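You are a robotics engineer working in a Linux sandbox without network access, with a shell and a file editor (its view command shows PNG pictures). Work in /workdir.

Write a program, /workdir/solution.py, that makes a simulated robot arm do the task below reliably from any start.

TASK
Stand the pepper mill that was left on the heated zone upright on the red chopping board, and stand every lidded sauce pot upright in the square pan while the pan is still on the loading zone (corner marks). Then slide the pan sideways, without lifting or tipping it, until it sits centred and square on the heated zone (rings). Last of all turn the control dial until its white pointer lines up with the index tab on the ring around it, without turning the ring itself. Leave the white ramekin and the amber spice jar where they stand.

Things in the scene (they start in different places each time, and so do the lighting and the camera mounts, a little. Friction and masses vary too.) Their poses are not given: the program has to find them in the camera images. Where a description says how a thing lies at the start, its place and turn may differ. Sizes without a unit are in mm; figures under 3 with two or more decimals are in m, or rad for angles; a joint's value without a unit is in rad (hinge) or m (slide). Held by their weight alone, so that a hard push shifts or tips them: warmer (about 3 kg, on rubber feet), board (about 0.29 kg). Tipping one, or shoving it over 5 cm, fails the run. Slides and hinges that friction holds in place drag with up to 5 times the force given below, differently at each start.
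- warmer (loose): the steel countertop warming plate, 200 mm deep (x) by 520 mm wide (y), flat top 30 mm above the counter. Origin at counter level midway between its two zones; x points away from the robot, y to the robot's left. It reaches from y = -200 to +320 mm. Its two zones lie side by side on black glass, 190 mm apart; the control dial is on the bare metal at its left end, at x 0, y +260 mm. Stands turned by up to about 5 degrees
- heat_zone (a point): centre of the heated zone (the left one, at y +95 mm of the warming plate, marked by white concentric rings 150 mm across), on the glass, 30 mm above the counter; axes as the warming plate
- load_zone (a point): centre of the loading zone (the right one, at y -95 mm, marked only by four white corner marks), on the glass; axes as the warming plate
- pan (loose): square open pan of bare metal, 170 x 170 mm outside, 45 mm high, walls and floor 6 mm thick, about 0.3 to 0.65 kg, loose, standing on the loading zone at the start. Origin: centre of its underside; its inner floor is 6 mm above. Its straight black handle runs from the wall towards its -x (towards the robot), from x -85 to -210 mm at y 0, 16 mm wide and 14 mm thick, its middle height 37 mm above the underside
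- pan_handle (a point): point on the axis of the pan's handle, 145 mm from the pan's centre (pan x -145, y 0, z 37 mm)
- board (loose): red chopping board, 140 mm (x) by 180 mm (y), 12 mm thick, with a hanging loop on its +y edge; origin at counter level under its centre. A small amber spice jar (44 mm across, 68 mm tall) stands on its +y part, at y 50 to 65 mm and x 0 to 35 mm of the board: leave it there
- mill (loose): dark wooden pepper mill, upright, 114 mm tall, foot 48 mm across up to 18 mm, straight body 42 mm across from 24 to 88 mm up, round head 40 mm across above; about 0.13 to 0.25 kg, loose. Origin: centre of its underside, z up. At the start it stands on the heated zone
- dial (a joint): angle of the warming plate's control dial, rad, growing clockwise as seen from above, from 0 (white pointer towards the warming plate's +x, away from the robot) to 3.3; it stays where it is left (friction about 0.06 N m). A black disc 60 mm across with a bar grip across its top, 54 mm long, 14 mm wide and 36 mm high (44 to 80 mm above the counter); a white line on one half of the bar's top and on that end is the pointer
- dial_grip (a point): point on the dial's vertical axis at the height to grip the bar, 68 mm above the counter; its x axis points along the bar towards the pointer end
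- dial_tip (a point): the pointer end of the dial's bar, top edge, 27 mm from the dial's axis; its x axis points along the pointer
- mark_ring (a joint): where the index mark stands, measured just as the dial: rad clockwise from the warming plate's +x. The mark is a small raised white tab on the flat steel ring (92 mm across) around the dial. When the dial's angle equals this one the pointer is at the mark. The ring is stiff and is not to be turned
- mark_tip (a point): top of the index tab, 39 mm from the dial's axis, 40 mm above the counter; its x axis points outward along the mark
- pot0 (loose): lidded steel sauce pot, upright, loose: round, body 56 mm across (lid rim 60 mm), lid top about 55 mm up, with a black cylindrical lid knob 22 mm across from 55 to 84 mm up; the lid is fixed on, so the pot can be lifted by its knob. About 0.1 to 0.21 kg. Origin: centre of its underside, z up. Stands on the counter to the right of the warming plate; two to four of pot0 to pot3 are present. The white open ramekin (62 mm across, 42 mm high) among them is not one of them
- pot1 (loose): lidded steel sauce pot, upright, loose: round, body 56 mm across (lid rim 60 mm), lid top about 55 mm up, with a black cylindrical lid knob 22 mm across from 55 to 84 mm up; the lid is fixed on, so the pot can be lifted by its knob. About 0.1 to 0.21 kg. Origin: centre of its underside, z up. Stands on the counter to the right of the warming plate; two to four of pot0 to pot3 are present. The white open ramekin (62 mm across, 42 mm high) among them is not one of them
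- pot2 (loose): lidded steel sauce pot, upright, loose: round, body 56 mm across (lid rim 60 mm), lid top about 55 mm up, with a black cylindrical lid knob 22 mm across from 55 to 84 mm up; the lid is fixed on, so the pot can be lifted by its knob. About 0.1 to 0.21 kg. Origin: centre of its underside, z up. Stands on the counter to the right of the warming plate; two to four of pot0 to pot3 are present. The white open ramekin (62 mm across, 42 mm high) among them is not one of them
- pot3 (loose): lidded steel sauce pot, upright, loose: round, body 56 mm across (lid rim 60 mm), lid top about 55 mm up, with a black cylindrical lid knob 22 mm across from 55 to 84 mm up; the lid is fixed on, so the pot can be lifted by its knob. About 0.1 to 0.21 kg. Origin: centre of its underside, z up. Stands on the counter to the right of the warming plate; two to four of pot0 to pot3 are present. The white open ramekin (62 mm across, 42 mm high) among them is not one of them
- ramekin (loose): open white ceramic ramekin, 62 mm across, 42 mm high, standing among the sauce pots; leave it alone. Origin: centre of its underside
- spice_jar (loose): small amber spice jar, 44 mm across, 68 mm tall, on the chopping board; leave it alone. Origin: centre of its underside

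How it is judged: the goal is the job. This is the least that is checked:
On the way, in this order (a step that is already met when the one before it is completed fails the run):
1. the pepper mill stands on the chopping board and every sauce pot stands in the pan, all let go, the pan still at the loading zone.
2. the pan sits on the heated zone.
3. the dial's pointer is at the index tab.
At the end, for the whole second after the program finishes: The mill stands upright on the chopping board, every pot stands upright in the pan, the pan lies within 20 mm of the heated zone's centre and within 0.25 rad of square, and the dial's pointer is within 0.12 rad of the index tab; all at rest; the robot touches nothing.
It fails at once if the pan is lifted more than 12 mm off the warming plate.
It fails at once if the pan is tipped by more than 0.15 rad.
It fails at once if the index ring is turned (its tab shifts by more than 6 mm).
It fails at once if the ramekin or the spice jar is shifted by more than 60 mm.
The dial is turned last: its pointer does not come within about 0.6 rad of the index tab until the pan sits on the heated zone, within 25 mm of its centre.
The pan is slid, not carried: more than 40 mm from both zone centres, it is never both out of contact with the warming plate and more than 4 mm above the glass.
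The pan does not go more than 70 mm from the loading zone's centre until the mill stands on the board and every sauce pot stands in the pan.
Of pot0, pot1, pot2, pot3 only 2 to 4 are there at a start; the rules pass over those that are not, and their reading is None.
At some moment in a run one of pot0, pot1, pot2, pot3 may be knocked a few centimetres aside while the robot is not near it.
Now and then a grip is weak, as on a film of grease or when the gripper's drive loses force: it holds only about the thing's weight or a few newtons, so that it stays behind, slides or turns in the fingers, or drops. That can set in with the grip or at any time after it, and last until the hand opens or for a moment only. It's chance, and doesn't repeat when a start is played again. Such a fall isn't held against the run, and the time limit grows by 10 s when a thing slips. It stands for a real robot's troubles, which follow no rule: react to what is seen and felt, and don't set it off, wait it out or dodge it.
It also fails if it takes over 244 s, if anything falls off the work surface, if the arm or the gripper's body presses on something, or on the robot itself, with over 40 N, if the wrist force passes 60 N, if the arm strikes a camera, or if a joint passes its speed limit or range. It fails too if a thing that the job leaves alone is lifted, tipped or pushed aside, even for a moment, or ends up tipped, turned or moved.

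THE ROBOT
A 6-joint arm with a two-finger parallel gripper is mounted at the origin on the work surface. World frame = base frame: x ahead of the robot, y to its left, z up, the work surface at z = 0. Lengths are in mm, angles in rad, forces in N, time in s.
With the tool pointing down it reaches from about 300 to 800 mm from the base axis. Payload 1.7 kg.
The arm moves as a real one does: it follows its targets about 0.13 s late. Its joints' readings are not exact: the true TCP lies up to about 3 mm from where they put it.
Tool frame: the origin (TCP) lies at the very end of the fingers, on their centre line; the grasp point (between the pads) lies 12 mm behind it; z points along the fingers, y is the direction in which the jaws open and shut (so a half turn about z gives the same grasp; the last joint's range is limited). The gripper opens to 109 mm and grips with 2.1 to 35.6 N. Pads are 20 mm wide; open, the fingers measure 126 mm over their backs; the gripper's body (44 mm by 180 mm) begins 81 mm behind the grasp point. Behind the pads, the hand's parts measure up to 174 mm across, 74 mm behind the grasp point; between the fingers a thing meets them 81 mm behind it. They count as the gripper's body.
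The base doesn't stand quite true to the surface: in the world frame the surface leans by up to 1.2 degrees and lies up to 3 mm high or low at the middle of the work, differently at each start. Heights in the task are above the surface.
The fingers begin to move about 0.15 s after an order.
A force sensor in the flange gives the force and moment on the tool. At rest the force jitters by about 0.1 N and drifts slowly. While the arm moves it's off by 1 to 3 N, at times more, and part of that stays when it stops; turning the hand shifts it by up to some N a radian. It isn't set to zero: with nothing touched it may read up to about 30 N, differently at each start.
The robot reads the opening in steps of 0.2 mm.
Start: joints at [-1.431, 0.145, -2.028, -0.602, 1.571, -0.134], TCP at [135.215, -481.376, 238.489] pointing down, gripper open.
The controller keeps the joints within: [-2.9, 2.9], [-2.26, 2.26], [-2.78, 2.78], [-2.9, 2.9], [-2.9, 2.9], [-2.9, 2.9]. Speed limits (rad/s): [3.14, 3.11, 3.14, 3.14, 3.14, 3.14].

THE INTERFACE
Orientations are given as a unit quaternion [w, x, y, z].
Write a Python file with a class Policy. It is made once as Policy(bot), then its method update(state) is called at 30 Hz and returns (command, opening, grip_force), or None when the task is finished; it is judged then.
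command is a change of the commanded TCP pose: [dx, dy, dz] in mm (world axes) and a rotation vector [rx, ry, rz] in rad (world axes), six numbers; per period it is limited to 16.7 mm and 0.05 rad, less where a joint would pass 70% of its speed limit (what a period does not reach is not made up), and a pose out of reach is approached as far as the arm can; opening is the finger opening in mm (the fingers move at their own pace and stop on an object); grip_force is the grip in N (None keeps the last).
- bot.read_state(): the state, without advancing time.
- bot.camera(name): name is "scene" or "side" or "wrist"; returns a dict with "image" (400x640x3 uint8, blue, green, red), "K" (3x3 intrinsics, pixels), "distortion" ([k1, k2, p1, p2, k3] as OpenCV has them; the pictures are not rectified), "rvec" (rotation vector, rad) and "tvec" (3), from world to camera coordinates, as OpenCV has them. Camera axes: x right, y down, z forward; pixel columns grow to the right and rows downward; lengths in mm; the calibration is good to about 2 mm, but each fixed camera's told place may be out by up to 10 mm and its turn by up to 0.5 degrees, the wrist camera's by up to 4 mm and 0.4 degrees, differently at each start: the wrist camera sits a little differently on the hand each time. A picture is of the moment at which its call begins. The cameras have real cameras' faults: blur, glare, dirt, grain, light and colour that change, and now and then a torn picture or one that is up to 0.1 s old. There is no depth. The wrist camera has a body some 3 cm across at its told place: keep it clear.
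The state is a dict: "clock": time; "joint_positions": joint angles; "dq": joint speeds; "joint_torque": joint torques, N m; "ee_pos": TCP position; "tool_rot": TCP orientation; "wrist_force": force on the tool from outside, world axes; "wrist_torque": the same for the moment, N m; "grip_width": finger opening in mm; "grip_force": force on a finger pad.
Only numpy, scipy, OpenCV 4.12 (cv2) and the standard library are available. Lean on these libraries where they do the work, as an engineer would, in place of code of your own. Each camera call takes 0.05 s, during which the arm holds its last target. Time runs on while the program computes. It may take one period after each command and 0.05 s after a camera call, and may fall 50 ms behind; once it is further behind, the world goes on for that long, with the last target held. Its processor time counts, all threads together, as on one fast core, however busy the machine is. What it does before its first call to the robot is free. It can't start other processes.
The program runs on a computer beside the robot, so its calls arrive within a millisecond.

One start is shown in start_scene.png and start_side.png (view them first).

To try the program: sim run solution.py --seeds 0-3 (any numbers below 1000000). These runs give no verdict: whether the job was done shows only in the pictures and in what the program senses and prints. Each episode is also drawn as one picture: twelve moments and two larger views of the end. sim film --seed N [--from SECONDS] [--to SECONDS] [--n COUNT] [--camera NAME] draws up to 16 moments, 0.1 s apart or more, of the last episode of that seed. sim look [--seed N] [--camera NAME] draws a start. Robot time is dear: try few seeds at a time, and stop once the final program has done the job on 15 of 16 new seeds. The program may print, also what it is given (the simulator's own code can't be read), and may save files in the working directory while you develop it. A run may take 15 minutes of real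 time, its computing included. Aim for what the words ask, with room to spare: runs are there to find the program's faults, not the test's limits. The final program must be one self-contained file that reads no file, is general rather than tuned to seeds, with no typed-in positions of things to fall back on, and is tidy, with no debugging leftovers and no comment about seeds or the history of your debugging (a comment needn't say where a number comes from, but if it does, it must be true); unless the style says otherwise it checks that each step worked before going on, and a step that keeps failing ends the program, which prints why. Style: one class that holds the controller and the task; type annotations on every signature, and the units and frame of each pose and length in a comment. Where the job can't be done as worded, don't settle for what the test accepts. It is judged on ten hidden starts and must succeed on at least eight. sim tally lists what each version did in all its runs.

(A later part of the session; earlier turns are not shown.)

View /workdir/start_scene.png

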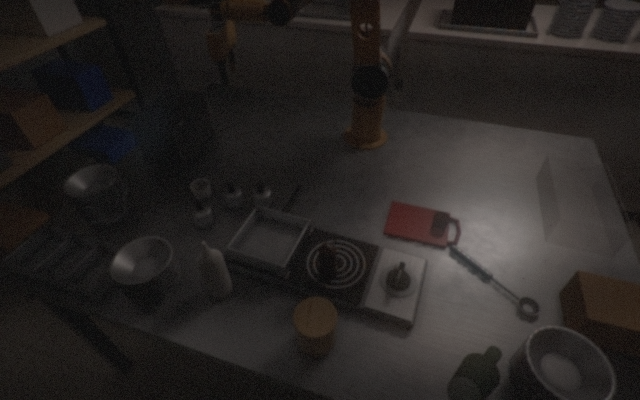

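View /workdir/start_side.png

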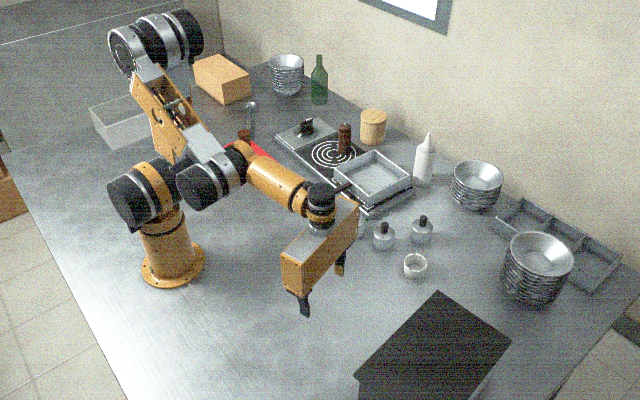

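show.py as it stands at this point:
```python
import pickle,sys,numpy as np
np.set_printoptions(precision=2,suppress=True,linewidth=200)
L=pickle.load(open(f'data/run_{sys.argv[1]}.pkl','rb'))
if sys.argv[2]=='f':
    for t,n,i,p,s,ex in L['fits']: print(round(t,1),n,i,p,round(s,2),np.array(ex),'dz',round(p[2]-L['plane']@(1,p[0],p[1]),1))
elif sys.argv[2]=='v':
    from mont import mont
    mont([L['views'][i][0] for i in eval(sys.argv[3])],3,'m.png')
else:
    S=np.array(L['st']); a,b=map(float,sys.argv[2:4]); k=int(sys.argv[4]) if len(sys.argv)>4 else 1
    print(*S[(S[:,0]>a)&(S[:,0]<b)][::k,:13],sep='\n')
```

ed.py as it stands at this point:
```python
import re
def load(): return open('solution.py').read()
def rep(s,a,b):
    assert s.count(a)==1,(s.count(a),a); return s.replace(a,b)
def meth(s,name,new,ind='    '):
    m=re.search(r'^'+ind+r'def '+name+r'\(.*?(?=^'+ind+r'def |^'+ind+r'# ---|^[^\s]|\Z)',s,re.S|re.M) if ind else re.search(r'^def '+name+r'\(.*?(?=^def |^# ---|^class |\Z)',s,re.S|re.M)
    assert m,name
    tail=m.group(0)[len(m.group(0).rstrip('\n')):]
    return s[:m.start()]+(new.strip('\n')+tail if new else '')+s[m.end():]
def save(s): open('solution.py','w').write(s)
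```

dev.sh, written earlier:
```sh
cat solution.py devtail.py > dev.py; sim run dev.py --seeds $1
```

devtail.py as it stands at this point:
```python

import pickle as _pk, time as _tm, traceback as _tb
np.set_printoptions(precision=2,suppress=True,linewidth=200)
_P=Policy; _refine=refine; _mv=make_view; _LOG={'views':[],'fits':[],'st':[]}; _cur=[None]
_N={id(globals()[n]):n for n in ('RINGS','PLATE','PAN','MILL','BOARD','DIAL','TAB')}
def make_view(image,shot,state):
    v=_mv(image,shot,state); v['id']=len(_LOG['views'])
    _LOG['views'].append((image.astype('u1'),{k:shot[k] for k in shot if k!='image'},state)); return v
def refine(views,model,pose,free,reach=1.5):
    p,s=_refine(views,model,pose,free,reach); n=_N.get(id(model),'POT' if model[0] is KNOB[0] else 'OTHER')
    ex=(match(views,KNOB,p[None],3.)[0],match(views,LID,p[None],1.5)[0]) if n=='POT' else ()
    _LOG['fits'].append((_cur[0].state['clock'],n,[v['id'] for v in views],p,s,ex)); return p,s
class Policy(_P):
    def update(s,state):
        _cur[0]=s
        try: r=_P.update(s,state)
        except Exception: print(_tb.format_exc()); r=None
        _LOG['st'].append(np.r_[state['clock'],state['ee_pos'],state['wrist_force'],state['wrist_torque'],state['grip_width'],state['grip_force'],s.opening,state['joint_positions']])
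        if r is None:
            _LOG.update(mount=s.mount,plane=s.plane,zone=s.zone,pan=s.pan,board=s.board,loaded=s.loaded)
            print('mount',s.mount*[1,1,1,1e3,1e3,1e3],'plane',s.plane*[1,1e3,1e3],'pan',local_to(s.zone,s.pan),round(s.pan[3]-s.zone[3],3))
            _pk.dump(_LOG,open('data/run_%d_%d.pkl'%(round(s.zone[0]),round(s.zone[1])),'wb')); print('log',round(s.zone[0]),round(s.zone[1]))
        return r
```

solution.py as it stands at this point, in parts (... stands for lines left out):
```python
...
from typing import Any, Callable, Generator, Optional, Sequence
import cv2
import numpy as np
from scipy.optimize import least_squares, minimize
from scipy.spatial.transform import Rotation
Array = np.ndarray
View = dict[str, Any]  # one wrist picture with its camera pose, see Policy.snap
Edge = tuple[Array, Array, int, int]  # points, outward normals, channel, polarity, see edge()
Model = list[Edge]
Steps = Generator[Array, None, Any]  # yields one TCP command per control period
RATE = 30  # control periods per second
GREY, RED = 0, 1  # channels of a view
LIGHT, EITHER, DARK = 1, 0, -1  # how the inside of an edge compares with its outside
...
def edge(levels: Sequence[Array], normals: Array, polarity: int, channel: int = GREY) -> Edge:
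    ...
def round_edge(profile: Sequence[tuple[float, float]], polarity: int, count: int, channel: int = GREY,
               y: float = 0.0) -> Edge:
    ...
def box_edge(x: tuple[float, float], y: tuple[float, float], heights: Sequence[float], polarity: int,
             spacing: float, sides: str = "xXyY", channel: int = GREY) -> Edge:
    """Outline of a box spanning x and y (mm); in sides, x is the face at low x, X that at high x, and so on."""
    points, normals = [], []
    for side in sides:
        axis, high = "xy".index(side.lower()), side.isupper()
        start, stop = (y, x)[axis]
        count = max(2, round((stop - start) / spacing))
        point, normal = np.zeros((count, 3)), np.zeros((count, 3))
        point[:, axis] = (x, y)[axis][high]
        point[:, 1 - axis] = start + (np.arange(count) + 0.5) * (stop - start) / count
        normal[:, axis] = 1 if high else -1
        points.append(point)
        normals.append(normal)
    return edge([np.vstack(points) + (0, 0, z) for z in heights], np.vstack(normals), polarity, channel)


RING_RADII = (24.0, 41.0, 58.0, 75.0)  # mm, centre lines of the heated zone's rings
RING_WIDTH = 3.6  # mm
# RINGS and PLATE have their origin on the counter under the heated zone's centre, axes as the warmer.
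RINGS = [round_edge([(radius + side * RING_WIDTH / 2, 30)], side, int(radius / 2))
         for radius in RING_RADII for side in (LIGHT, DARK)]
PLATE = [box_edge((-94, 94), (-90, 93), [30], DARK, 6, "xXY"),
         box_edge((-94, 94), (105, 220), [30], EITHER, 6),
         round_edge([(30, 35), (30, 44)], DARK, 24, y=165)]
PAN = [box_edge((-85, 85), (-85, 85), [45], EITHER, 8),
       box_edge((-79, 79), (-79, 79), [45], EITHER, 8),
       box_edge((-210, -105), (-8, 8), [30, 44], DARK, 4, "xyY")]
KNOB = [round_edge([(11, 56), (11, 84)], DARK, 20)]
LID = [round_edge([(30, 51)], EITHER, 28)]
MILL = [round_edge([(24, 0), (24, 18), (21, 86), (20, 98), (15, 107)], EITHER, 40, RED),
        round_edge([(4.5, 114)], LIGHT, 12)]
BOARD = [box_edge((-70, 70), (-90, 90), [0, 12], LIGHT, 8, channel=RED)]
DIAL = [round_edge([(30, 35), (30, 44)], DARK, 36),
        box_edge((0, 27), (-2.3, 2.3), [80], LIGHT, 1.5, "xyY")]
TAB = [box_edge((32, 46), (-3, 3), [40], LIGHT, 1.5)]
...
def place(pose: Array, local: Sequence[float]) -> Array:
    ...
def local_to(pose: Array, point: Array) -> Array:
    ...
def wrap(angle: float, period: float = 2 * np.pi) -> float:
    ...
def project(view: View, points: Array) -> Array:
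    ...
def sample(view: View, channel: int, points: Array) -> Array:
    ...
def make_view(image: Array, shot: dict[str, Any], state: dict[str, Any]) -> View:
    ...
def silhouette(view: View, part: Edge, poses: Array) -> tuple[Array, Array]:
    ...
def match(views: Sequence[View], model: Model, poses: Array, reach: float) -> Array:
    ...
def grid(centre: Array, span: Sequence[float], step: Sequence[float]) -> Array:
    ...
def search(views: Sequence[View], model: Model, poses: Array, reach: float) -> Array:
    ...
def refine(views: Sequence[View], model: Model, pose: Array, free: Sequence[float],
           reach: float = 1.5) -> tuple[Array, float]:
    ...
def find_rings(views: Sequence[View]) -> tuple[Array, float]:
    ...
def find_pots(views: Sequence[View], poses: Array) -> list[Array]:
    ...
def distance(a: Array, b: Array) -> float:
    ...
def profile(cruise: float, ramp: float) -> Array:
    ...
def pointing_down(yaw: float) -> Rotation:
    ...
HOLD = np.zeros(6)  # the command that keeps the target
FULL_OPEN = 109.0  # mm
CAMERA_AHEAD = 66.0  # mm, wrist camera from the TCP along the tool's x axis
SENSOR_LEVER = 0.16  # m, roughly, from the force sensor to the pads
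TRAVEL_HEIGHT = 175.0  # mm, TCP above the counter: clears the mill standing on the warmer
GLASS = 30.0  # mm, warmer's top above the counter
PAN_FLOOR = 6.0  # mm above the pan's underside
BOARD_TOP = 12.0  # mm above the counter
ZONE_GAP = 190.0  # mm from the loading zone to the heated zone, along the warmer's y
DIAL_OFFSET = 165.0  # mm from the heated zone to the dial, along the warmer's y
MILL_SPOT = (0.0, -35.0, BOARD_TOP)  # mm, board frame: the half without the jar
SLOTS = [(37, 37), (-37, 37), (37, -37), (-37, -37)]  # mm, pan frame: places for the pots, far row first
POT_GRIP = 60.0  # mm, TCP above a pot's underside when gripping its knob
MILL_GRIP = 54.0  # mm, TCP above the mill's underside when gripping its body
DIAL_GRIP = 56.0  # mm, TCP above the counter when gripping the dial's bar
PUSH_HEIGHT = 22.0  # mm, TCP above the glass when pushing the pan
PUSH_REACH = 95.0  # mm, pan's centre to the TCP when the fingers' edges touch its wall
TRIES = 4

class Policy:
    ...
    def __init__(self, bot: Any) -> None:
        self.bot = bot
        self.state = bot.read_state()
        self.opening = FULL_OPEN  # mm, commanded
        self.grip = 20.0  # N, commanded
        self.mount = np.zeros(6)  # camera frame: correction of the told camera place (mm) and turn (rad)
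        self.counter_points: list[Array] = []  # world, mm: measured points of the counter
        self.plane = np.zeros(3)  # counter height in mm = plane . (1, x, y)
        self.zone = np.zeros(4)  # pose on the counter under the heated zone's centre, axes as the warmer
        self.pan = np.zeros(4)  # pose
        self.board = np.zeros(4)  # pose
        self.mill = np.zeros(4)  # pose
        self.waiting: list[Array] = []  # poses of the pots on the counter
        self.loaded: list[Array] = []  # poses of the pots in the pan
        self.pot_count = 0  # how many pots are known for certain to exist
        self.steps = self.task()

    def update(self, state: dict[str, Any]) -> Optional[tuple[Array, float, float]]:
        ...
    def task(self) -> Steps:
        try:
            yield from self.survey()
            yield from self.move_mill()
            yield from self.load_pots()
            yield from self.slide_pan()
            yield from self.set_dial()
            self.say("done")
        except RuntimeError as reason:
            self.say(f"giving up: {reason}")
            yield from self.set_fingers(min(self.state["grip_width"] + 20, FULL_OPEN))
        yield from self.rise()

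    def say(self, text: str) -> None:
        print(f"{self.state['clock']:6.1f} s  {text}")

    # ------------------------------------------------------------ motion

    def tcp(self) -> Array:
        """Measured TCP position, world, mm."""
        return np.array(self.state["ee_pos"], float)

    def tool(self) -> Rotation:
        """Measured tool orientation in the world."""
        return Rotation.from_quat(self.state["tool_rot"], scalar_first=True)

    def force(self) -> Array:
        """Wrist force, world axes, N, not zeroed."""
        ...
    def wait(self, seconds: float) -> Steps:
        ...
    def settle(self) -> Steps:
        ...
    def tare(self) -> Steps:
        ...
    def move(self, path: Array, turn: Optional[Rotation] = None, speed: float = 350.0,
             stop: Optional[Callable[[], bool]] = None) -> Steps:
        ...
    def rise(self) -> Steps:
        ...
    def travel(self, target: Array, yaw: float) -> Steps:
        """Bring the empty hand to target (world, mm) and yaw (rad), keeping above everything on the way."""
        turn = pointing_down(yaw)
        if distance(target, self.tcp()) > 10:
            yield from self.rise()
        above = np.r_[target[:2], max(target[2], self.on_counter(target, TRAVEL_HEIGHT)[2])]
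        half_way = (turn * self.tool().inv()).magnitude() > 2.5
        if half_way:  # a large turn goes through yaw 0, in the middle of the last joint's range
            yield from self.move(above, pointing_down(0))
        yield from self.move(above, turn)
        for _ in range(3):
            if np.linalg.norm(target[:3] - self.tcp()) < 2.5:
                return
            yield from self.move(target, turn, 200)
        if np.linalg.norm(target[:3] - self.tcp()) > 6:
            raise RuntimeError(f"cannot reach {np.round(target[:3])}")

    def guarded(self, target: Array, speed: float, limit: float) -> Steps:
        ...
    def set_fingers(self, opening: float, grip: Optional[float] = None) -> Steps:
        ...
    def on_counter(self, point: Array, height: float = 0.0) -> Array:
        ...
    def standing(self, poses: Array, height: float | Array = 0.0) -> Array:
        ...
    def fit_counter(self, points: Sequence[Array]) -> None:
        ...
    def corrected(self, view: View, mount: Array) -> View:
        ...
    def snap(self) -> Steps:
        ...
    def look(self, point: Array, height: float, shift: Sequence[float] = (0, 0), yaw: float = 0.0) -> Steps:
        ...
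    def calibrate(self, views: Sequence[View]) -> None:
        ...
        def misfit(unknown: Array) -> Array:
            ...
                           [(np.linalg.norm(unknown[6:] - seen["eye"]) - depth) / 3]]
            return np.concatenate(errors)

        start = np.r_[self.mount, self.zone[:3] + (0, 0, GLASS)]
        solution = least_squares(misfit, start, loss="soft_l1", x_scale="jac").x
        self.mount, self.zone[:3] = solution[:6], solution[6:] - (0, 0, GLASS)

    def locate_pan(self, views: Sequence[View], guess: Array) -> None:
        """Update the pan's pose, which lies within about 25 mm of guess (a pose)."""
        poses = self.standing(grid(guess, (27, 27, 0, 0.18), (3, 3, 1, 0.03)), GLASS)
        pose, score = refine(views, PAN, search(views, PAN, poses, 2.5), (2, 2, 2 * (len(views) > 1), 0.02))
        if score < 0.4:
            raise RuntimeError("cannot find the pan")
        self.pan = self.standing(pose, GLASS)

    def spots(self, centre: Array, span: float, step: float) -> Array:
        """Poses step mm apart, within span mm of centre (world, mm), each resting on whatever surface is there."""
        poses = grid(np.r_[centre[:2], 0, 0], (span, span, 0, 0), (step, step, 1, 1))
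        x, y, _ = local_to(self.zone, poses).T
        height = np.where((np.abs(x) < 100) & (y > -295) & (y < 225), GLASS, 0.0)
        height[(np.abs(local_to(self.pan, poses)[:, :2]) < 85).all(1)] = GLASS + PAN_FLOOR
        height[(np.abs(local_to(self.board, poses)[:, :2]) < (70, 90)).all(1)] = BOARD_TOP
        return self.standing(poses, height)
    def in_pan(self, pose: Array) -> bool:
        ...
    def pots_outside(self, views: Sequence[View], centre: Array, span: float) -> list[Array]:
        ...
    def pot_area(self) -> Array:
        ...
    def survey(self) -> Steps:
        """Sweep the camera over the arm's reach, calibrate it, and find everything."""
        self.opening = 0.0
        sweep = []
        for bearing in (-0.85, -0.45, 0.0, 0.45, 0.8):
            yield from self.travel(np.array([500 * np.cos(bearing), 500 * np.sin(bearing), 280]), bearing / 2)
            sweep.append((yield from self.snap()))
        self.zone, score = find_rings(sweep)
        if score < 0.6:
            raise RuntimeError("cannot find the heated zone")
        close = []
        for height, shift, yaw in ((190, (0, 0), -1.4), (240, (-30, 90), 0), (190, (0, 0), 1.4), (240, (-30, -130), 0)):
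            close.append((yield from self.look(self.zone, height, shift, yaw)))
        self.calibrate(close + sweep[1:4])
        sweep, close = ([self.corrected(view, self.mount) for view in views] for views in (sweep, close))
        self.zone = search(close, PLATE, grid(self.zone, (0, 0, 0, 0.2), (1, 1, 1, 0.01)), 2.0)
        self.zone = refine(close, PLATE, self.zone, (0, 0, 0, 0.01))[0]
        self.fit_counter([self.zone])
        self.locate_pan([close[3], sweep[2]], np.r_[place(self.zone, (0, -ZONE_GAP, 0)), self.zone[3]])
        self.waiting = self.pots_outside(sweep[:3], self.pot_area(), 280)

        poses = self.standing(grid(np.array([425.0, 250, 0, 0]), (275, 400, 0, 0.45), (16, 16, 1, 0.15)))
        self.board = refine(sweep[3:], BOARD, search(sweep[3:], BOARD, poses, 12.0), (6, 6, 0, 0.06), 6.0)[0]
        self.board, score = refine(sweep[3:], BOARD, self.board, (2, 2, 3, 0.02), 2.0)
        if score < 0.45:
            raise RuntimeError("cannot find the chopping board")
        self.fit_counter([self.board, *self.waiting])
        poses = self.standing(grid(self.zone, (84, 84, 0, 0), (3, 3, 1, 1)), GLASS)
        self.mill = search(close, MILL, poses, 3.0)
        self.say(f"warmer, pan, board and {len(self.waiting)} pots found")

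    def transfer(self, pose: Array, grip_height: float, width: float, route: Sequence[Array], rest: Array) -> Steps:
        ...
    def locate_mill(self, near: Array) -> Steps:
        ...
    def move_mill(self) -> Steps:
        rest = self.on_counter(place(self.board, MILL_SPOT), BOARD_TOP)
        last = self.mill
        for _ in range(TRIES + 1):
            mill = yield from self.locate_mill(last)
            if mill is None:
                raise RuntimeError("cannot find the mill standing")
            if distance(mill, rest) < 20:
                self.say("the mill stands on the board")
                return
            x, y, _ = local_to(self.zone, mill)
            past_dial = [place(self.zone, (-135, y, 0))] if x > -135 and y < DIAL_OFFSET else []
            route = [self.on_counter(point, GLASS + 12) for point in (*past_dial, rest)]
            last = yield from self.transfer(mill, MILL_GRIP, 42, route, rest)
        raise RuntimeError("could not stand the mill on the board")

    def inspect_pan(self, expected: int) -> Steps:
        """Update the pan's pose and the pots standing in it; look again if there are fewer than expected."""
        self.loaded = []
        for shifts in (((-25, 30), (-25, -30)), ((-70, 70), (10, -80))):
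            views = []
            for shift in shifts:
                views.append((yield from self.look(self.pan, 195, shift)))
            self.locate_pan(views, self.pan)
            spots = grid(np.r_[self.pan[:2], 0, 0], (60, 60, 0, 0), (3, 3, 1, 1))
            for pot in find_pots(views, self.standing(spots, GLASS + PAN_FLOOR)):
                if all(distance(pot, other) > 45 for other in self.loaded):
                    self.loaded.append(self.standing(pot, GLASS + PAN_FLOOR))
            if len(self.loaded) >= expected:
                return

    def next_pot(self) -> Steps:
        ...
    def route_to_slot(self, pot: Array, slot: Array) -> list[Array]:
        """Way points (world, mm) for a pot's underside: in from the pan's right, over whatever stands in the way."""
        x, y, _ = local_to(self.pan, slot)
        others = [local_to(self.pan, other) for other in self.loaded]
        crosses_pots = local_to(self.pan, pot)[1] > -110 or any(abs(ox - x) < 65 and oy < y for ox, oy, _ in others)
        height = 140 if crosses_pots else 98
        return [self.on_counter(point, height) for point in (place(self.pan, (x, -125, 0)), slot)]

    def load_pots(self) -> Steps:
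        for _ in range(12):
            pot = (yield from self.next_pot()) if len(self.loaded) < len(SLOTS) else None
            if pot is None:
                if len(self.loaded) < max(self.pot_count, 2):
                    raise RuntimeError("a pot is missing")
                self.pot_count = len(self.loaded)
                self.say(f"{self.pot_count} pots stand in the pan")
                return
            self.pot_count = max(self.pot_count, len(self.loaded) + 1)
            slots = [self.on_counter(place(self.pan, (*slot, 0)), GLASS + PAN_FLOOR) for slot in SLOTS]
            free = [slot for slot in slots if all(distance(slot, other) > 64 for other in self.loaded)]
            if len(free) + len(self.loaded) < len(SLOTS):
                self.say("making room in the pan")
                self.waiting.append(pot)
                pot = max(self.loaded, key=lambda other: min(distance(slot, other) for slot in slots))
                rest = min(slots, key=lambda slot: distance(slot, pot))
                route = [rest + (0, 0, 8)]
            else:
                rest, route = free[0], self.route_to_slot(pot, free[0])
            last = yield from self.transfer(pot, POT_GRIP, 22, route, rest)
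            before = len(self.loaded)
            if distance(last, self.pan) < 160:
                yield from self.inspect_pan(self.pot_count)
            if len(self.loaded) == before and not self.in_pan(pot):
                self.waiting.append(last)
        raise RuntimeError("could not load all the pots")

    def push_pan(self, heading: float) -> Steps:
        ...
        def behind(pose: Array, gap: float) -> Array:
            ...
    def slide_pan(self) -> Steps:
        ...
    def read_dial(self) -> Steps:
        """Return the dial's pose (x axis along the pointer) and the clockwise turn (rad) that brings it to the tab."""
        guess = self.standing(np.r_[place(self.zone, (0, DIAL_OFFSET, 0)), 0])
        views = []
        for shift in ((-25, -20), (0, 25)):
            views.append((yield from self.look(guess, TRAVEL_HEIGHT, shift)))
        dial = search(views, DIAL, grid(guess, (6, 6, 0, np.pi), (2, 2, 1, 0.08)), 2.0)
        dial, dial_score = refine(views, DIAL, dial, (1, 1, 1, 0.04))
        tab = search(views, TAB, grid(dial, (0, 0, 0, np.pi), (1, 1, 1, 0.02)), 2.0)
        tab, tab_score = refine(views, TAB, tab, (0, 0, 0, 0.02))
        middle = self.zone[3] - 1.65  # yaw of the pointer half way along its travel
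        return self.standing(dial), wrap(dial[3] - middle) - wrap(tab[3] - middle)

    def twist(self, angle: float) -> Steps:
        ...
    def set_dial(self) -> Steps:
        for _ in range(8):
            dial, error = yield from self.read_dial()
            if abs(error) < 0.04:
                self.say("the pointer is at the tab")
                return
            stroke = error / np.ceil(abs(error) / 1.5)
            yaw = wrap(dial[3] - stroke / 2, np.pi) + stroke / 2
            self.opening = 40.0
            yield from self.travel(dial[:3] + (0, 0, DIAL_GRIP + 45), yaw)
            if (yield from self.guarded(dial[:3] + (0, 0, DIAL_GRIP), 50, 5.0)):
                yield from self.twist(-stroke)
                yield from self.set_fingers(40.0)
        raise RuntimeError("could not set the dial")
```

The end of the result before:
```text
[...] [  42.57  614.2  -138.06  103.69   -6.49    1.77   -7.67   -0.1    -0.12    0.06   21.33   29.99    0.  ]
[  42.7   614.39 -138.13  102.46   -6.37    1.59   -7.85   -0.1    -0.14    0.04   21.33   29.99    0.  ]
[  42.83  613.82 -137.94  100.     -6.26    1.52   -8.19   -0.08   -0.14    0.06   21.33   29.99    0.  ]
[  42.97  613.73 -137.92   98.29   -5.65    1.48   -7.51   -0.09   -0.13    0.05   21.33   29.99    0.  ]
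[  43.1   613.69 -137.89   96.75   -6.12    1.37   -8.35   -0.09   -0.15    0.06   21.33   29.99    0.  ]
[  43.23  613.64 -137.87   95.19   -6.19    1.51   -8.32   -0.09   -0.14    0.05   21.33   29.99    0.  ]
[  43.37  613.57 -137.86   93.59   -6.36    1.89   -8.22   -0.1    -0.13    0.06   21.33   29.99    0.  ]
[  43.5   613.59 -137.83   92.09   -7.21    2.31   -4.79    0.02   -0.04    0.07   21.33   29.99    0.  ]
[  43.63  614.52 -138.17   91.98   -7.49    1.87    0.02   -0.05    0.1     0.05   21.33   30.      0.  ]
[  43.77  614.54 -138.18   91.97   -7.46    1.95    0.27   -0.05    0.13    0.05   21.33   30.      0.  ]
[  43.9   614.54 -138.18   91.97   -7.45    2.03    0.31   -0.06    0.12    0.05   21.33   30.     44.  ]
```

```bash
cd /workdir; python3 show.py 588_53 55.3 57 2; echo;  python3 show.py 588_53 60 64.5 3; python3 show.py 588_53 v "[8,2,12,16,20,21]"
cat > t2.py <<'E'
import pickle,glob,numpy as np,solution as S
np.set_printoptions(precision=2,suppress=True,linewidth=200)
def views(L,ids): return [S.Policy.corrected(None,S.make_view(*L['views'][i]),L['mount']) for i in ids]
if __name__=='__main__':
  for f in sorted(glob.glob('data/run_*.pkl')):
    L=pickle.load(open(f,'rb')); R=[];Q=[]
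    for t,n,i,p,s,ex in L['fits']:
        if n=='PAN': pz=p[2]
        if n=='POT' and len(i)==2 and s>.5:
            V=views(L,i); R.append([p[2]-pz-6]+[S.refine(V,m,p,(1,1,3,0))[0][2]-pz-6 for m in (S.KNOB,S.LID)]+[pz-30-L['plane']@(1,p[0],p[1])])
        if n=='POT' and len(i)==3 and s>.45 and t<20:
            V=views(L,i); Q.append([S.refine(V,m,p,(1,1,3,0))[0][2]-p[2] for m in (S.KNOB,S.LID)])
    print(f,np.median(R,0),np.median(Q,0))
E
python3 t2.py
```

View /workdir/m.png

```text
[  55.33  447.81 -343.78   64.55   -0.44  -14.53   -1.99   -0.91    0.      0.35   45.92    0.     46.  ]
[  55.4   447.79 -343.75   59.92   -0.96  -14.49   -2.11   -0.91    0.02    0.37   45.92    0.     46.  ]
[  55.47  447.74 -343.71   55.32   -0.6   -14.24   -1.85   -0.94    0.02    0.38   45.92    0.     46.  ]
[  55.53  447.44 -343.62   51.05   -0.62  -14.84   -1.35   -0.94   -0.01    0.38   45.92    0.     46.  ]
[  55.6   446.98 -343.6    48.22   -0.3   -14.45   -1.65   -0.91   -0.      0.36   45.92    0.     46.  ]
[  55.67  446.99 -343.95   47.7    -0.77  -13.92   -0.19   -0.8     0.01    0.36   45.92    0.64   46.  ]
[  55.73  446.97 -344.18   47.82   -0.77  -14.05   -1.86   -0.91    0.      0.35   45.92    0.     46.  ]
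[  55.8   446.91 -344.28   47.82   -0.62  -14.29   -1.79   -0.93    0.01    0.36   45.92    0.      0.  ]
[  55.87  446.87 -344.34   47.83   -0.79  -14.08   -1.61   -0.93    0.      0.36   45.92    0.      0.  ]
[  55.93  446.83 -344.37   47.83   -0.88  -13.99   -1.54   -0.92    0.      0.35   45.41    0.      0.  ]
[  56.    446.82 -344.38   47.83   -0.84  -14.19   -1.89   -0.92   -0.      0.36   38.53    0.      0.  ]
[  56.07  446.81 -344.39   47.82   -0.51  -14.28   -1.82   -0.93   -0.01    0.37   29.07    0.      0.  ]
[  56.13  446.85 -344.42   47.87   -0.55  -13.93   -1.29   -0.83    0.01    0.36   21.33   29.98    0.  ]
[  56.2   446.86 -344.44   47.88   -0.89  -14.19   -2.1    -0.86    0.03    0.37   21.33   29.97    0.  ]
[  56.27  446.86 -344.43   47.88   -0.83  -14.03   -1.82   -0.85    0.03    0.38   21.33   29.97    0.  ]
[  56.33  446.85 -344.43   47.87   -0.95  -14.16   -1.93   -0.82    0.01    0.37   21.33   29.97    0.  ]
[  56.4   446.86 -344.43   47.88   -0.95  -14.04   -1.68   -0.84    0.01    0.36   21.33   29.97    0.  ]
[  56.47  446.98 -344.57   48.45   -1.26  -13.93   -4.42   -0.9     0.03    0.36   21.33   29.96    0.  ]
[  56.53  446.84 -344.44   51.31   -0.83  -14.44   -4.46   -0.99   -0.02    0.36   21.33   29.96    0.  ]
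[  56.6   446.13 -343.72   57.24   -0.73  -13.23   -4.19   -0.94   -0.01    0.37   21.33   29.96    0.  ]
[  56.67  445.82 -343.42   66.59   -0.97  -13.82   -4.25   -0.97   -0.04    0.36   21.33   29.96    0.  ]
[  56.73  445.43 -343.04   76.98    0.32  -13.21   -3.82   -0.94   -0.01    0.36   21.33   29.96    0.  ]
[  56.8   445.58 -343.18   87.99   -0.06  -14.74   -2.82   -0.98   -0.04    0.36   21.33   29.96    0.  ]
[  56.87  445.81 -343.4    98.94   -0.98  -14.88   -2.98   -0.95    0.02    0.38   21.33   29.95    0.  ]
[  56.93  445.91 -343.51  109.62   -0.36  -13.51   -4.48   -0.97   -0.04    0.37   21.33   29.96    0.  ]

[  60.03  537.71 -101.82  120.49   -0.74  -13.94   -3.81   -0.96    0.01    0.37   21.33   29.96    0.  ]
[  60.13  536.93 -101.58  106.34   -0.72  -15.24   -4.05   -0.93   -0.      0.37   21.33   29.96    0.  ]
[  60.23  536.35 -101.39   98.49   -0.81  -14.77   -3.22   -0.92    0.03    0.37   21.33   29.96    0.  ]
[  60.33  536.87 -101.56   97.45   -1.38  -14.82   -2.86   -0.94    0.04    0.4    21.33   29.96    0.  ]
[  60.43  537.23 -101.67   97.8    -1.4   -14.42   -3.37   -0.92    0.03    0.39   21.33   29.96    0.  ]
[  60.53  537.26 -101.68   97.83   -1.32  -14.24   -3.06   -0.93    0.05    0.38   21.33   29.96    0.  ]
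[  60.63  537.27 -101.69   97.84   -1.35  -14.25   -3.47   -0.93    0.04    0.39   21.33   29.96    0.  ]
[  60.73  537.24 -101.68   97.34   -1.08  -14.51   -3.5    -0.93    0.03    0.38   21.33   29.96    0.  ]
[  60.83  537.24 -101.67   96.16   -0.82  -14.73   -3.48   -0.93    0.01    0.37   21.33   29.96    0.  ]
[  60.93  536.79 -101.52   94.39   -1.08  -14.42   -3.09   -0.93    0.02    0.38   21.33   29.96    0.  ]
[  61.03  536.67 -101.5    93.03   -1.07  -14.47   -2.94   -0.93    0.03    0.37   21.33   29.96    0.  ]
[  61.13  536.65 -101.48   91.87   -0.87  -14.38   -2.66   -0.92    0.      0.37   21.33   29.96    0.  ]
[  61.23  536.6  -101.47   90.7    -0.75  -14.44   -2.62   -0.91    0.02    0.35   21.33   29.96    0.  ]
[  61.33  536.56 -101.44   89.53   -0.56  -14.26   -2.92   -0.91    0.01    0.36   21.33   29.96    0.  ]
[  61.43  536.51 -101.43   88.33   -0.71  -14.21   -3.26   -0.94    0.01    0.36   21.33   29.96    0.  ]
[  61.53  537.26 -101.66   88.13   -1.96  -14.24    3.41   -0.75    0.28    0.4    21.33   30.01    0.  ]
[  61.63  537.39 -101.7    88.12   -2.13  -14.14    3.53   -0.73    0.31    0.38   21.33   30.01    0.  ]
[  61.73  537.39 -101.7    88.12   -2.01  -14.16    3.72   -0.73    0.32    0.39   21.33   30.01    0.  ]
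[  61.83  537.39 -101.7    88.12   -2.19  -13.95    3.61   -0.73    0.32    0.4    21.33   30.01   44.  ]
[  61.93  537.39 -101.7    88.12   -2.09  -13.93    3.61   -0.72    0.32    0.4    21.33   30.01   44.  ]
[  62.03  537.21 -101.7    87.98   -0.98  -15.99    2.63   -1.09    0.02    0.38   28.9     2.25   44.  ]
[  62.13  537.36 -101.77   88.13   -0.7   -15.84    3.09   -1.11    0.      0.37   41.11    2.42   44.  ]
[  62.23  537.35 -101.76   88.12   -1.15  -15.43    3.64   -1.08    0.02    0.37   43.69    2.83   44.  ]
[  62.33  537.36 -101.75   88.13   -0.95  -15.63    4.29   -1.1     0.03    0.36   43.86    3.09   44.  ]
[  62.43  537.36 -101.76   88.13   -1.04  -15.43    4.14   -1.1     0.05    0.37   44.03    3.12   44.  ]
[  62.53  537.36 -101.77   88.13   -1.03  -15.56    4.28   -1.09    0.03    0.37   44.03    3.12   44.  ]
[  62.63  536.9  -101.56   88.23   -0.68  -14.19   -2.26   -0.97   -0.03    0.37   44.03    0.     44.  ]
[  62.73  533.41 -100.45   92.02    0.81  -13.67   -3.27   -0.93   -0.05    0.35   44.03    0.     44.  ]
[  62.83  532.76 -100.24  104.81   -0.24  -14.09   -2.42   -0.94   -0.02    0.38   44.03    0.     44.  ]
[  62.93  533.66 -100.53  120.26   -0.18  -14.85   -0.89   -0.93   -0.05    0.35   44.03    0.     44.  ]
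[  63.03  533.92 -100.61  134.86    0.39  -14.08   -1.81   -0.93   -0.      0.36   44.03    0.     44.  ]
[  63.13  534.16 -100.69  148.84   -0.17  -14.19   -2.09   -0.95   -0.01    0.37   44.03    0.     44.  ]
[  63.23  534.74 -100.87  160.1    -0.47  -14.12   -1.04   -0.94   -0.01    0.37   44.03    0.     44.  ]
[  63.33  535.23 -101.02  165.32   -0.77  -13.97   -1.63   -0.91    0.01    0.36   44.03    0.     44.  ]
[  63.43  535.26 -101.04  165.92   -0.98  -14.28   -1.94   -0.92    0.01    0.38   44.03    0.     44.  ]
[  63.53  535.39 -101.08  166.05   -0.97  -13.91   -1.89   -0.92    0.01    0.37   44.03    0.     44.  ]
[  63.63  535.5  -101.11  166.63   -0.79  -14.58   -2.64   -0.94    0.      0.38   44.03    0.     44.  ]
[  63.73  532.39 -101.63  170.52    0.4   -14.18   -2.46   -0.91   -0.11    0.37   44.03    0.     44.  ]
[  63.83  515.1  -104.06  176.91   -0.37  -12.71   -2.38   -0.93   -0.01    0.35   44.03    0.     44.  ]
[  63.93  495.9  -107.61  187.5    -1.14  -14.32   -2.3    -0.95    0.05    0.34   44.03    0.     44.  ]
[  64.03  487.3  -109.69  194.29   -1.69  -14.36   -2.05   -0.94    0.06    0.34   44.03    0.     44.  ]
[  64.13  484.67 -109.89  193.37   -0.84  -14.84   -2.27   -0.94    0.01    0.33   44.03    0.     44.  ]
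[  64.23  483.74 -109.79  192.49   -0.85  -14.36   -1.83   -0.94    0.02    0.36   44.03    0.     44.  ]
[  64.33  483.31 -109.81  192.06   -0.73  -14.08   -1.48   -0.93    0.01    0.36   44.03    0.     44.  ]
[  64.43  482.6  -109.84  190.86   -0.29  -14.03   -1.62   -0.92    0.01    0.37   44.03    0.     44.  ]
data/run_531_2.pkl [-3.97 -4.06 -4.66  1.18] [ 0.29 -0.47]
data/run_563_7.pkl [-3.17 -2.61 -3.73  0.99] [-0.61  0.04]
data/run_568_15.pkl [-5.02 -2.9  -4.65  0.1 ] [0.05 0.06]
data/run_580_166.pkl [-4.39 -2.91 -5.06  1.42] [ 0.5  -0.06]
data/run_588_53.pkl [-2.13 -3.46 -0.95  0.6 ] [ 0.63 -1.36]
data/run_591_213.pkl [-2.1  -4.   -2.01  0.73] [-0.21  0.62]
data/run_594_66.pkl [-2.39 -3.4  -2.99  0.83] [-0.23  0.83]
data/run_617_-8.pkl [-1.12 -2.4  -2.59  1.76] [ 0.22 -0.42]
data/run_642_130.pkl [-4.05 -2.71 -5.13  0.79] [0.03 0.59]
data/run_642_131.pkl [-2.24 -3.63 -3.3   1.26] [-0.02  0.78]
data/run_679_24.pkl [-3.64 -4.14 -3.79  1.16] [-0.91  1.27]
```

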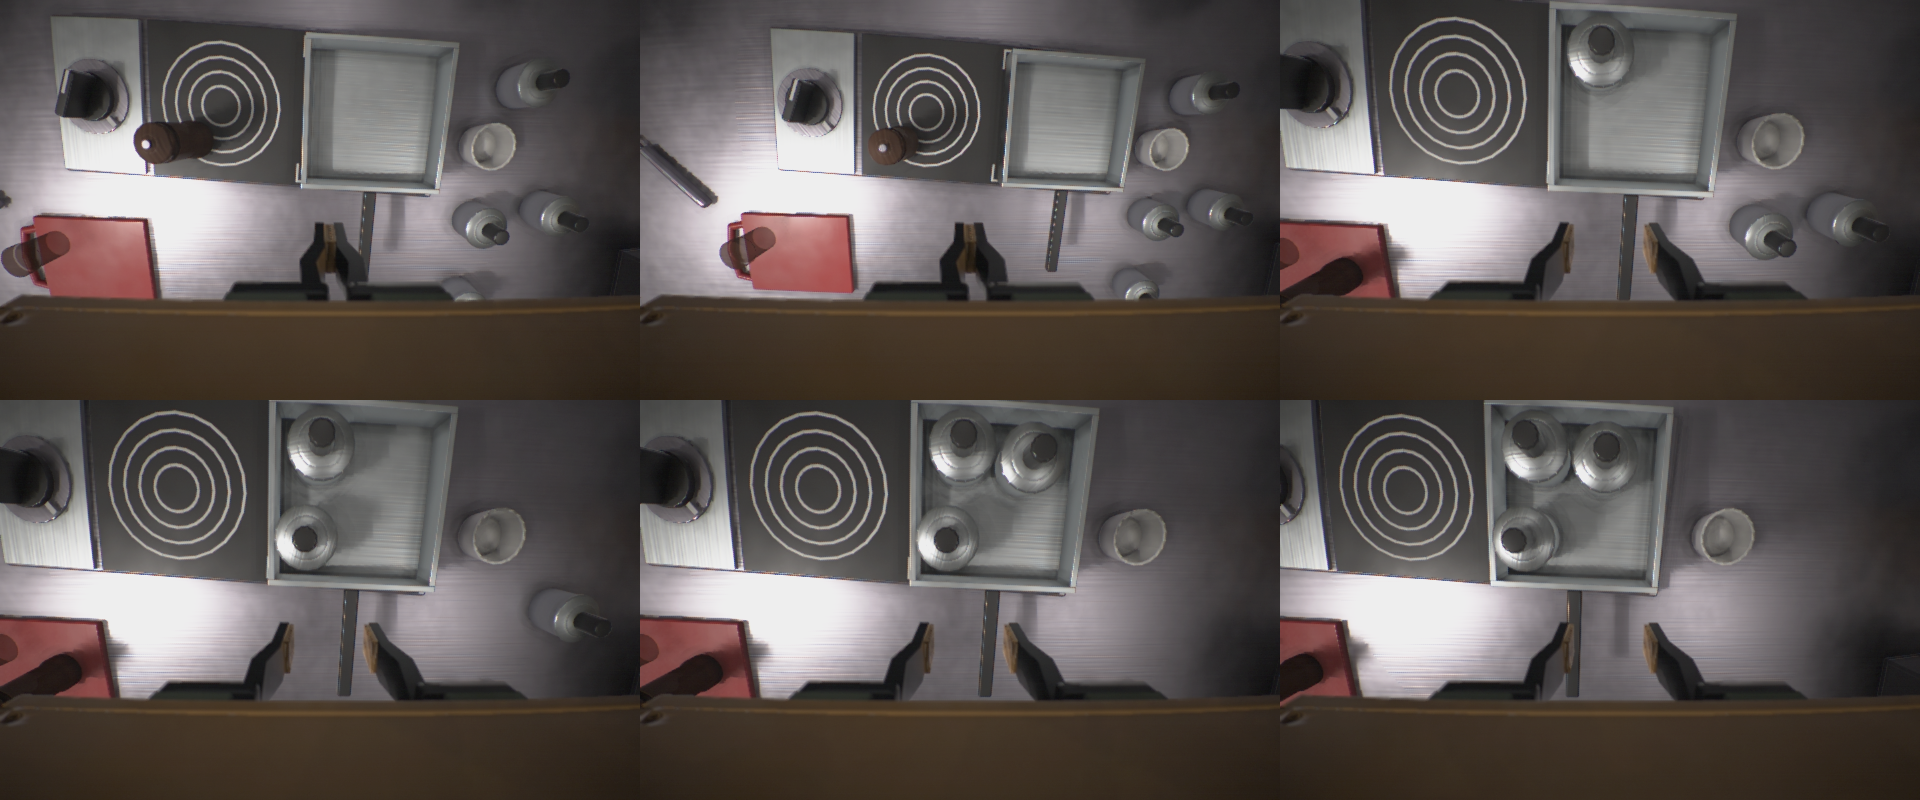

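```bash
cd /workdir; python3 - <<'E'
from ed import *
s=load()
s=rep(s,"[(11, 56), (11, 84)]","[(11, 54), (11, 82)]")
s=rep(s,"[(30, 51)]","[(30, 48.5)]")
s=rep(s,"POT_GRIP = 60.0","POT_GRIP = 62.0")
s=rep(s,"""        self.zone = np.zeros(4)""","""        self.tip_error = np.zeros(3)  # world, mm: TCP reading minus where the camera would place the fingertips
        self.zone = np.zeros(4)""")
s=meth(s,'tcp','''
    def tcp(self) -> Array:
        """Measured TCP position, world, mm."""
        return self.state["ee_pos"] - self.tip_error
''')
s=rep(s,"""        half_way = (turn * self.tool().inv()).magnitude() > 2.5
        if half_way:  # a large turn goes through yaw 0, in the middle of the last joint's range
            yield from self.move(above, pointing_down(0))
""","")
s=meth(s,'locate_pan','''
    def locate_pan(self, views: Sequence[View], guess: Array) -> None:
        """Update the pan's pose, which lies within about 25 mm of the pose guess."""
        pose = search(views, PAN, self.standing(grid(guess, (27, 27, 0, 0.18), (3, 3, 1, 0.03)), GLASS), 2.5)
        # A wall's inner and outer edges look alike, so the fit is also started one wall thickness to each side.
        starts = pose + np.array([(0, 0, 0, 0), (6, 0, 0, 0), (-6, 0, 0, 0), (0, 6, 0, 0), (0, -6, 0, 0)])
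        pose, score = max((refine(views, PAN, start, (1.5, 1.5, 2, 0.015)) for start in starts), key=lambda fit: fit[1])
        if score < 0.4:
            raise RuntimeError("cannot find the pan")
        self.pan = self.standing(pose, GLASS)
''')
s=rep(s,"""        self.locate_pan([close[3], sweep[2]], np.r_[place(self.zone, (0, -ZONE_GAP, 0)), self.zone[3]])
""","""        self.pan = np.r_[place(self.zone, (0, -ZONE_GAP, GLASS)), self.zone[3]]
""")
s=rep(s,"warmer, pan, board and","warmer, board and")
s=rep(s,"""            yield from self.load_pots()
""","""            yield from self.touch_glass()
            yield from self.load_pots()
""")
s=rep(s,"""    def load_pots(self) -> Steps:
""","""    def load_pots(self) -> Steps:
        yield from self.inspect_pan(0)
""")
s=rep(s,"    def inspect_pan(",'''    def touch_glass(self) -> Steps:
        """Feel for the cleared glass, to tie the fingertips' height to the heights that the camera measures."""
        glass = self.on_counter(self.zone, GLASS)
        self.opening = 0.0
        yield from self.travel(glass + (0, 0, 14), 0.0)
        if (yield from self.guarded(glass - (0, 0, 12), 12, 3.0)):
            raise RuntimeError("the warmer's top is not where it was seen")
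        self.tip_error[2] += self.tcp()[2] - glass[2]
        yield from self.rise()

    def inspect_pan(''')
s=meth(s,'transfer','''
    def pick(self, pose: Array, grip_height: float, width: float) -> Steps:
        """Grip the thing at pose, grip_height mm up, where it is width mm across; return whether it is held."""
        grasp = pose[:3] + (0, 0, grip_height)
        self.opening = width + 24
        yield from self.travel(grasp + (0, 0, 75), 0.0)
        if not (yield from self.guarded(grasp, 70, 5.0)):
            if self.tcp()[2] > grasp[2] + 8:
                self.say("the fingers met something on the way down")
                return False
            yield from self.move(self.tcp() + (0, 0, 4), speed=30)
        yield from self.set_fingers(0.0, CARRY_GRIP)
        return abs(self.state["grip_width"] - width) < 4

    def set_down(self, lowest: float, speed: float) -> Steps:
        """Lower the TCP at speed (mm/s) until the load is borne, but not below z = lowest (world, mm)."""
        if not (yield from self.guarded(np.r_[self.tcp()[:2], lowest], speed, 3.0)):
            yield from self.move(self.tcp() + (0, 0, 1.5), speed=30)  # ease the pressure off before letting go

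    def carry(self, route: Sequence[Array], rest: Array, lift: Array, low: bool) -> Steps:
        """Take the held thing along route and stand it at rest, reacting if the grip weakens or the thing is lost.

        route and rest are world points (mm) for its underside, and lift (mm) leads from there to the TCP.
        low says that the route is so low that a sliding thing would drag, and is better set down at once.
        """
        start, width = self.tcp(), self.state["grip_width"]
        free = self.force()
        weak = False

        def lost() -> bool:
            return abs(self.state["grip_width"] - width) > 4

        def trouble() -> bool:
            nonlocal weak
            weak = weak or self.state["grip_force"] < 0.7 * CARRY_GRIP
            can_stop = low or distance(self.tcp(), start) < 6
            return lost() or (weak and can_stop) or np.linalg.norm(self.force() - free) > 10

        path = np.array([np.r_[start[:2], route[0][2] + lift[2]], *(point + lift for point in route)])
        arrived = yield from self.move(path, speed=130 if low else 200, stop=trouble)
        if arrived and not weak:
            low = True
            if (yield from self.move(rest + lift + (0, 0, 6), speed=90, stop=trouble)):
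                yield from self.set_down(rest[2] + lift[2] - 7, 12)
                return
        self.say("the load was lost" if lost() else "the grip is weak" if weak else "the load met something")
        if not lost():
            yield from self.set_down(self.spots(self.tcp(), 0, 1)[0, 2] + lift[2] - 3, 35)

    def transfer(self, pose: Array, grip_height: float, width: float, route: Sequence[Array], rest: Array,
                 low: bool = False) -> Steps:
        """Pick, carry and let go; return the world point (mm) at which the hand let go."""
        if (yield from self.pick(pose, grip_height, width)):
            yield from self.carry(route, rest, np.array([0, 0, self.tcp()[2] - pose[2]]), low)
        last = self.tcp()
        yield from self.set_fingers(width + 24)
        yield from self.rise()
        return last
''')
s=rep(s,"MILL_GRIP, 42, route, rest)","MILL_GRIP, 42, route, rest, low=True)")
s=rep(s,"TRIES = 4","CARRY_GRIP = 30.0  # N\nTRIES = 4")
s=rep(s,"(x, -125, 0)","(x, -145, 0)")
s=rep(s,"""            yaw = wrap(dial[3] - stroke / 2, np.pi) + stroke / 2
""","""            easy = np.arctan2(dial[1], dial[0]) / 2  # a yaw near the middle of the last joint's range
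            yaw = easy + wrap(dial[3] - stroke / 2 - easy, np.pi) + stroke / 2
""")
s=rep(s,"""        middle = self.zone[3] - 1.65""","""        if dial_score < 0.4 or tab_score < 0.3:
            raise RuntimeError("cannot read the dial")
        middle = self.zone[3] - 1.65""")
save(s)
E
sed -i "s/print('mount',/print('tip',round(s.tip_error[2],1),'slots',[local_to(s.pan,q)[:2].round().tolist() for q in s.loaded]); print('mount',/" devtail.py
rm data/run_*; bash dev.sh 5; bash dev.sh 11-15
```

```text
seed 5: ran (146.06 s, 2.62 s of it while the program computed)
  peaks (forces smoothed over 0.04 s; joint_speed as a share of its limit): {'wrist_N': 22.48, 'joint_speed': 0.45}
  printed:
      16.4 s  warmer, board and 4 pots found
      31.6 s  the mill stands on the board
      57.5 s  a pot is not where it was
     103.2 s  4 pots stand in the pan
     119.0 s  the pan sits on the heated zone
     144.7 s  the pointer is at the tab
     144.7 s  done
    tip 4.6 slots [[-37.0, 36.0], [-39.0, -38.0], [37.0, -38.0], [39.0, 37.0]]
    mount [-2.85  0.75  0.17 -1.18 -0.26 -6.77] plane [-5.64  4.38 16.25] pan [-0.55  0.47 28.84] 0.007
    log 588 53
seed 5 drawn, picture: /workdir/pics/film_19_5.png
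1 run
seed 11: ran (143.83 s, 2.32 s of it while the program computed)
  peaks (forces smoothed over 0.04 s; joint_speed as a share of its limit): {'wrist_N': 21.47, 'joint_speed': 0.51}
  printed:
      15.7 s  warmer, board and 3 pots found
      22.1 s  the grip is weak
      40.3 s  the mill stands on the board
      80.6 s  a pot is not where it was
     100.9 s  3 pots stand in the pan
     116.7 s  the pan sits on the heated zone
     142.5 s  the pointer is at the tab
     142.5 s  done
    tip 5.8 slots [[-37.0, 37.0], [36.0, -37.0], [38.0, 37.0]]
    mount [-2.21 -4.94 -0.56  0.73 -6.12 -6.08] plane [-9.34  6.5  -9.94] pan [ 0.06  0.42 28.54] 0.004
    log 638 3
seed 12: ran (156.51 s, 3.82 s of it while the program computed)
  peaks (forces smoothed over 0.04 s; joint_speed as a share of its limit): {'wrist_N': 21.55, 'joint_speed': 0.52}
  printed:
      15.7 s  warmer, board and 3 pots found
      30.8 s  the mill stands on the board
      56.8 s  making room in the pan
      88.7 s  a pot is not where it was
     107.4 s  3 pots stand in the pan
     154.5 s  giving up: could not centre the pan on the heated zone
    tip 0.7 slots [[37.0, -38.0], [-51.0, 37.0], [37.0, 37.0]]
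    mount [-1.52 -0.74 -0.18  0.15  2.23 -6.13] plane [ -7.01  19.13 -13.49] pan [10.86 -0.46 29.04] 0.002
    log 553 50
seed 13: ran (119.16 s, 2.04 s of it while the program computed)
  peaks (forces smoothed over 0.04 s; joint_speed as a share of its limit): {'wrist_N': 21.91, 'joint_speed': 0.5}
  printed:
      16.4 s  warmer, board and 2 pots found
      31.6 s  the mill stands on the board
      57.8 s  a pot is not where it was
      76.2 s  2 pots stand in the pan
      92.2 s  the pan sits on the heated zone
     117.8 s  the pointer is at the tab
     117.8 s  done
    tip 0.7 slots [[-37.0, 37.0], [37.0, 37.0]]
    mount [-3.73 -1.33 -0.32 -0.79 -2.32 -6.13] plane [0.22 0.23 1.26] pan [-0.45  0.26 29.38] 0.007
    log 604 -13
seed 14: ran (131.9 s, 1.95 s of it while the program computed)
  peaks (forces smoothed over 0.04 s; joint_speed as a share of its limit): {'wrist_N': 20.07, 'joint_speed': 0.49}
  printed:
      15.7 s  warmer, board and 2 pots found
      32.6 s  the mill stands on the board
      59.2 s  a pot is not where it was
      78.2 s  2 pots stand in the pan
      94.6 s  the pan sits on the heated zone
     130.5 s  the pointer is at the tab
     130.5 s  done
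    tip 1.9 slots [[-37.0, 37.0], [38.0, 37.0]]
    mount [-3.03 -3.3  -0.5  -0.49  2.17 -4.45] plane [ -8.59  15.81 -10.12] pan [-0.21  0.11 29.4 ] 0.004
    log 660 15
seed 15: ran (63.59 s, 1.36 s of it while the program computed)
  peaks (forces smoothed over 0.04 s; joint_speed as a share of its limit): {'wrist_N': 21.66, 'joint_speed': 0.45}
  printed:
      16.4 s  warmer, board and 2 pots found
      32.0 s  the mill stands on the board
      61.6 s  giving up: a pot is missing
    tip 0.5 slots [[39.0, 37.0]]
    mount [ 0.71 -1.42 -0.31  3.27  4.27 -3.73] plane [-3.82  6.44  9.61] pan [  -0.18 -188.12   27.8 ] -0.039
    log 578 26
seed 11 drawn, picture: /workdir/pics/film_24_11.png
seed 12 drawn, picture: /workdir/pics/film_24_12.png
seed 13 drawn, picture: /workdir/pics/film_24_13.png
seed 14 drawn, picture: /workdir/pics/film_24_14.png
seed 15 drawn, picture: /workdir/pics/film_24_15.png
5 run
```

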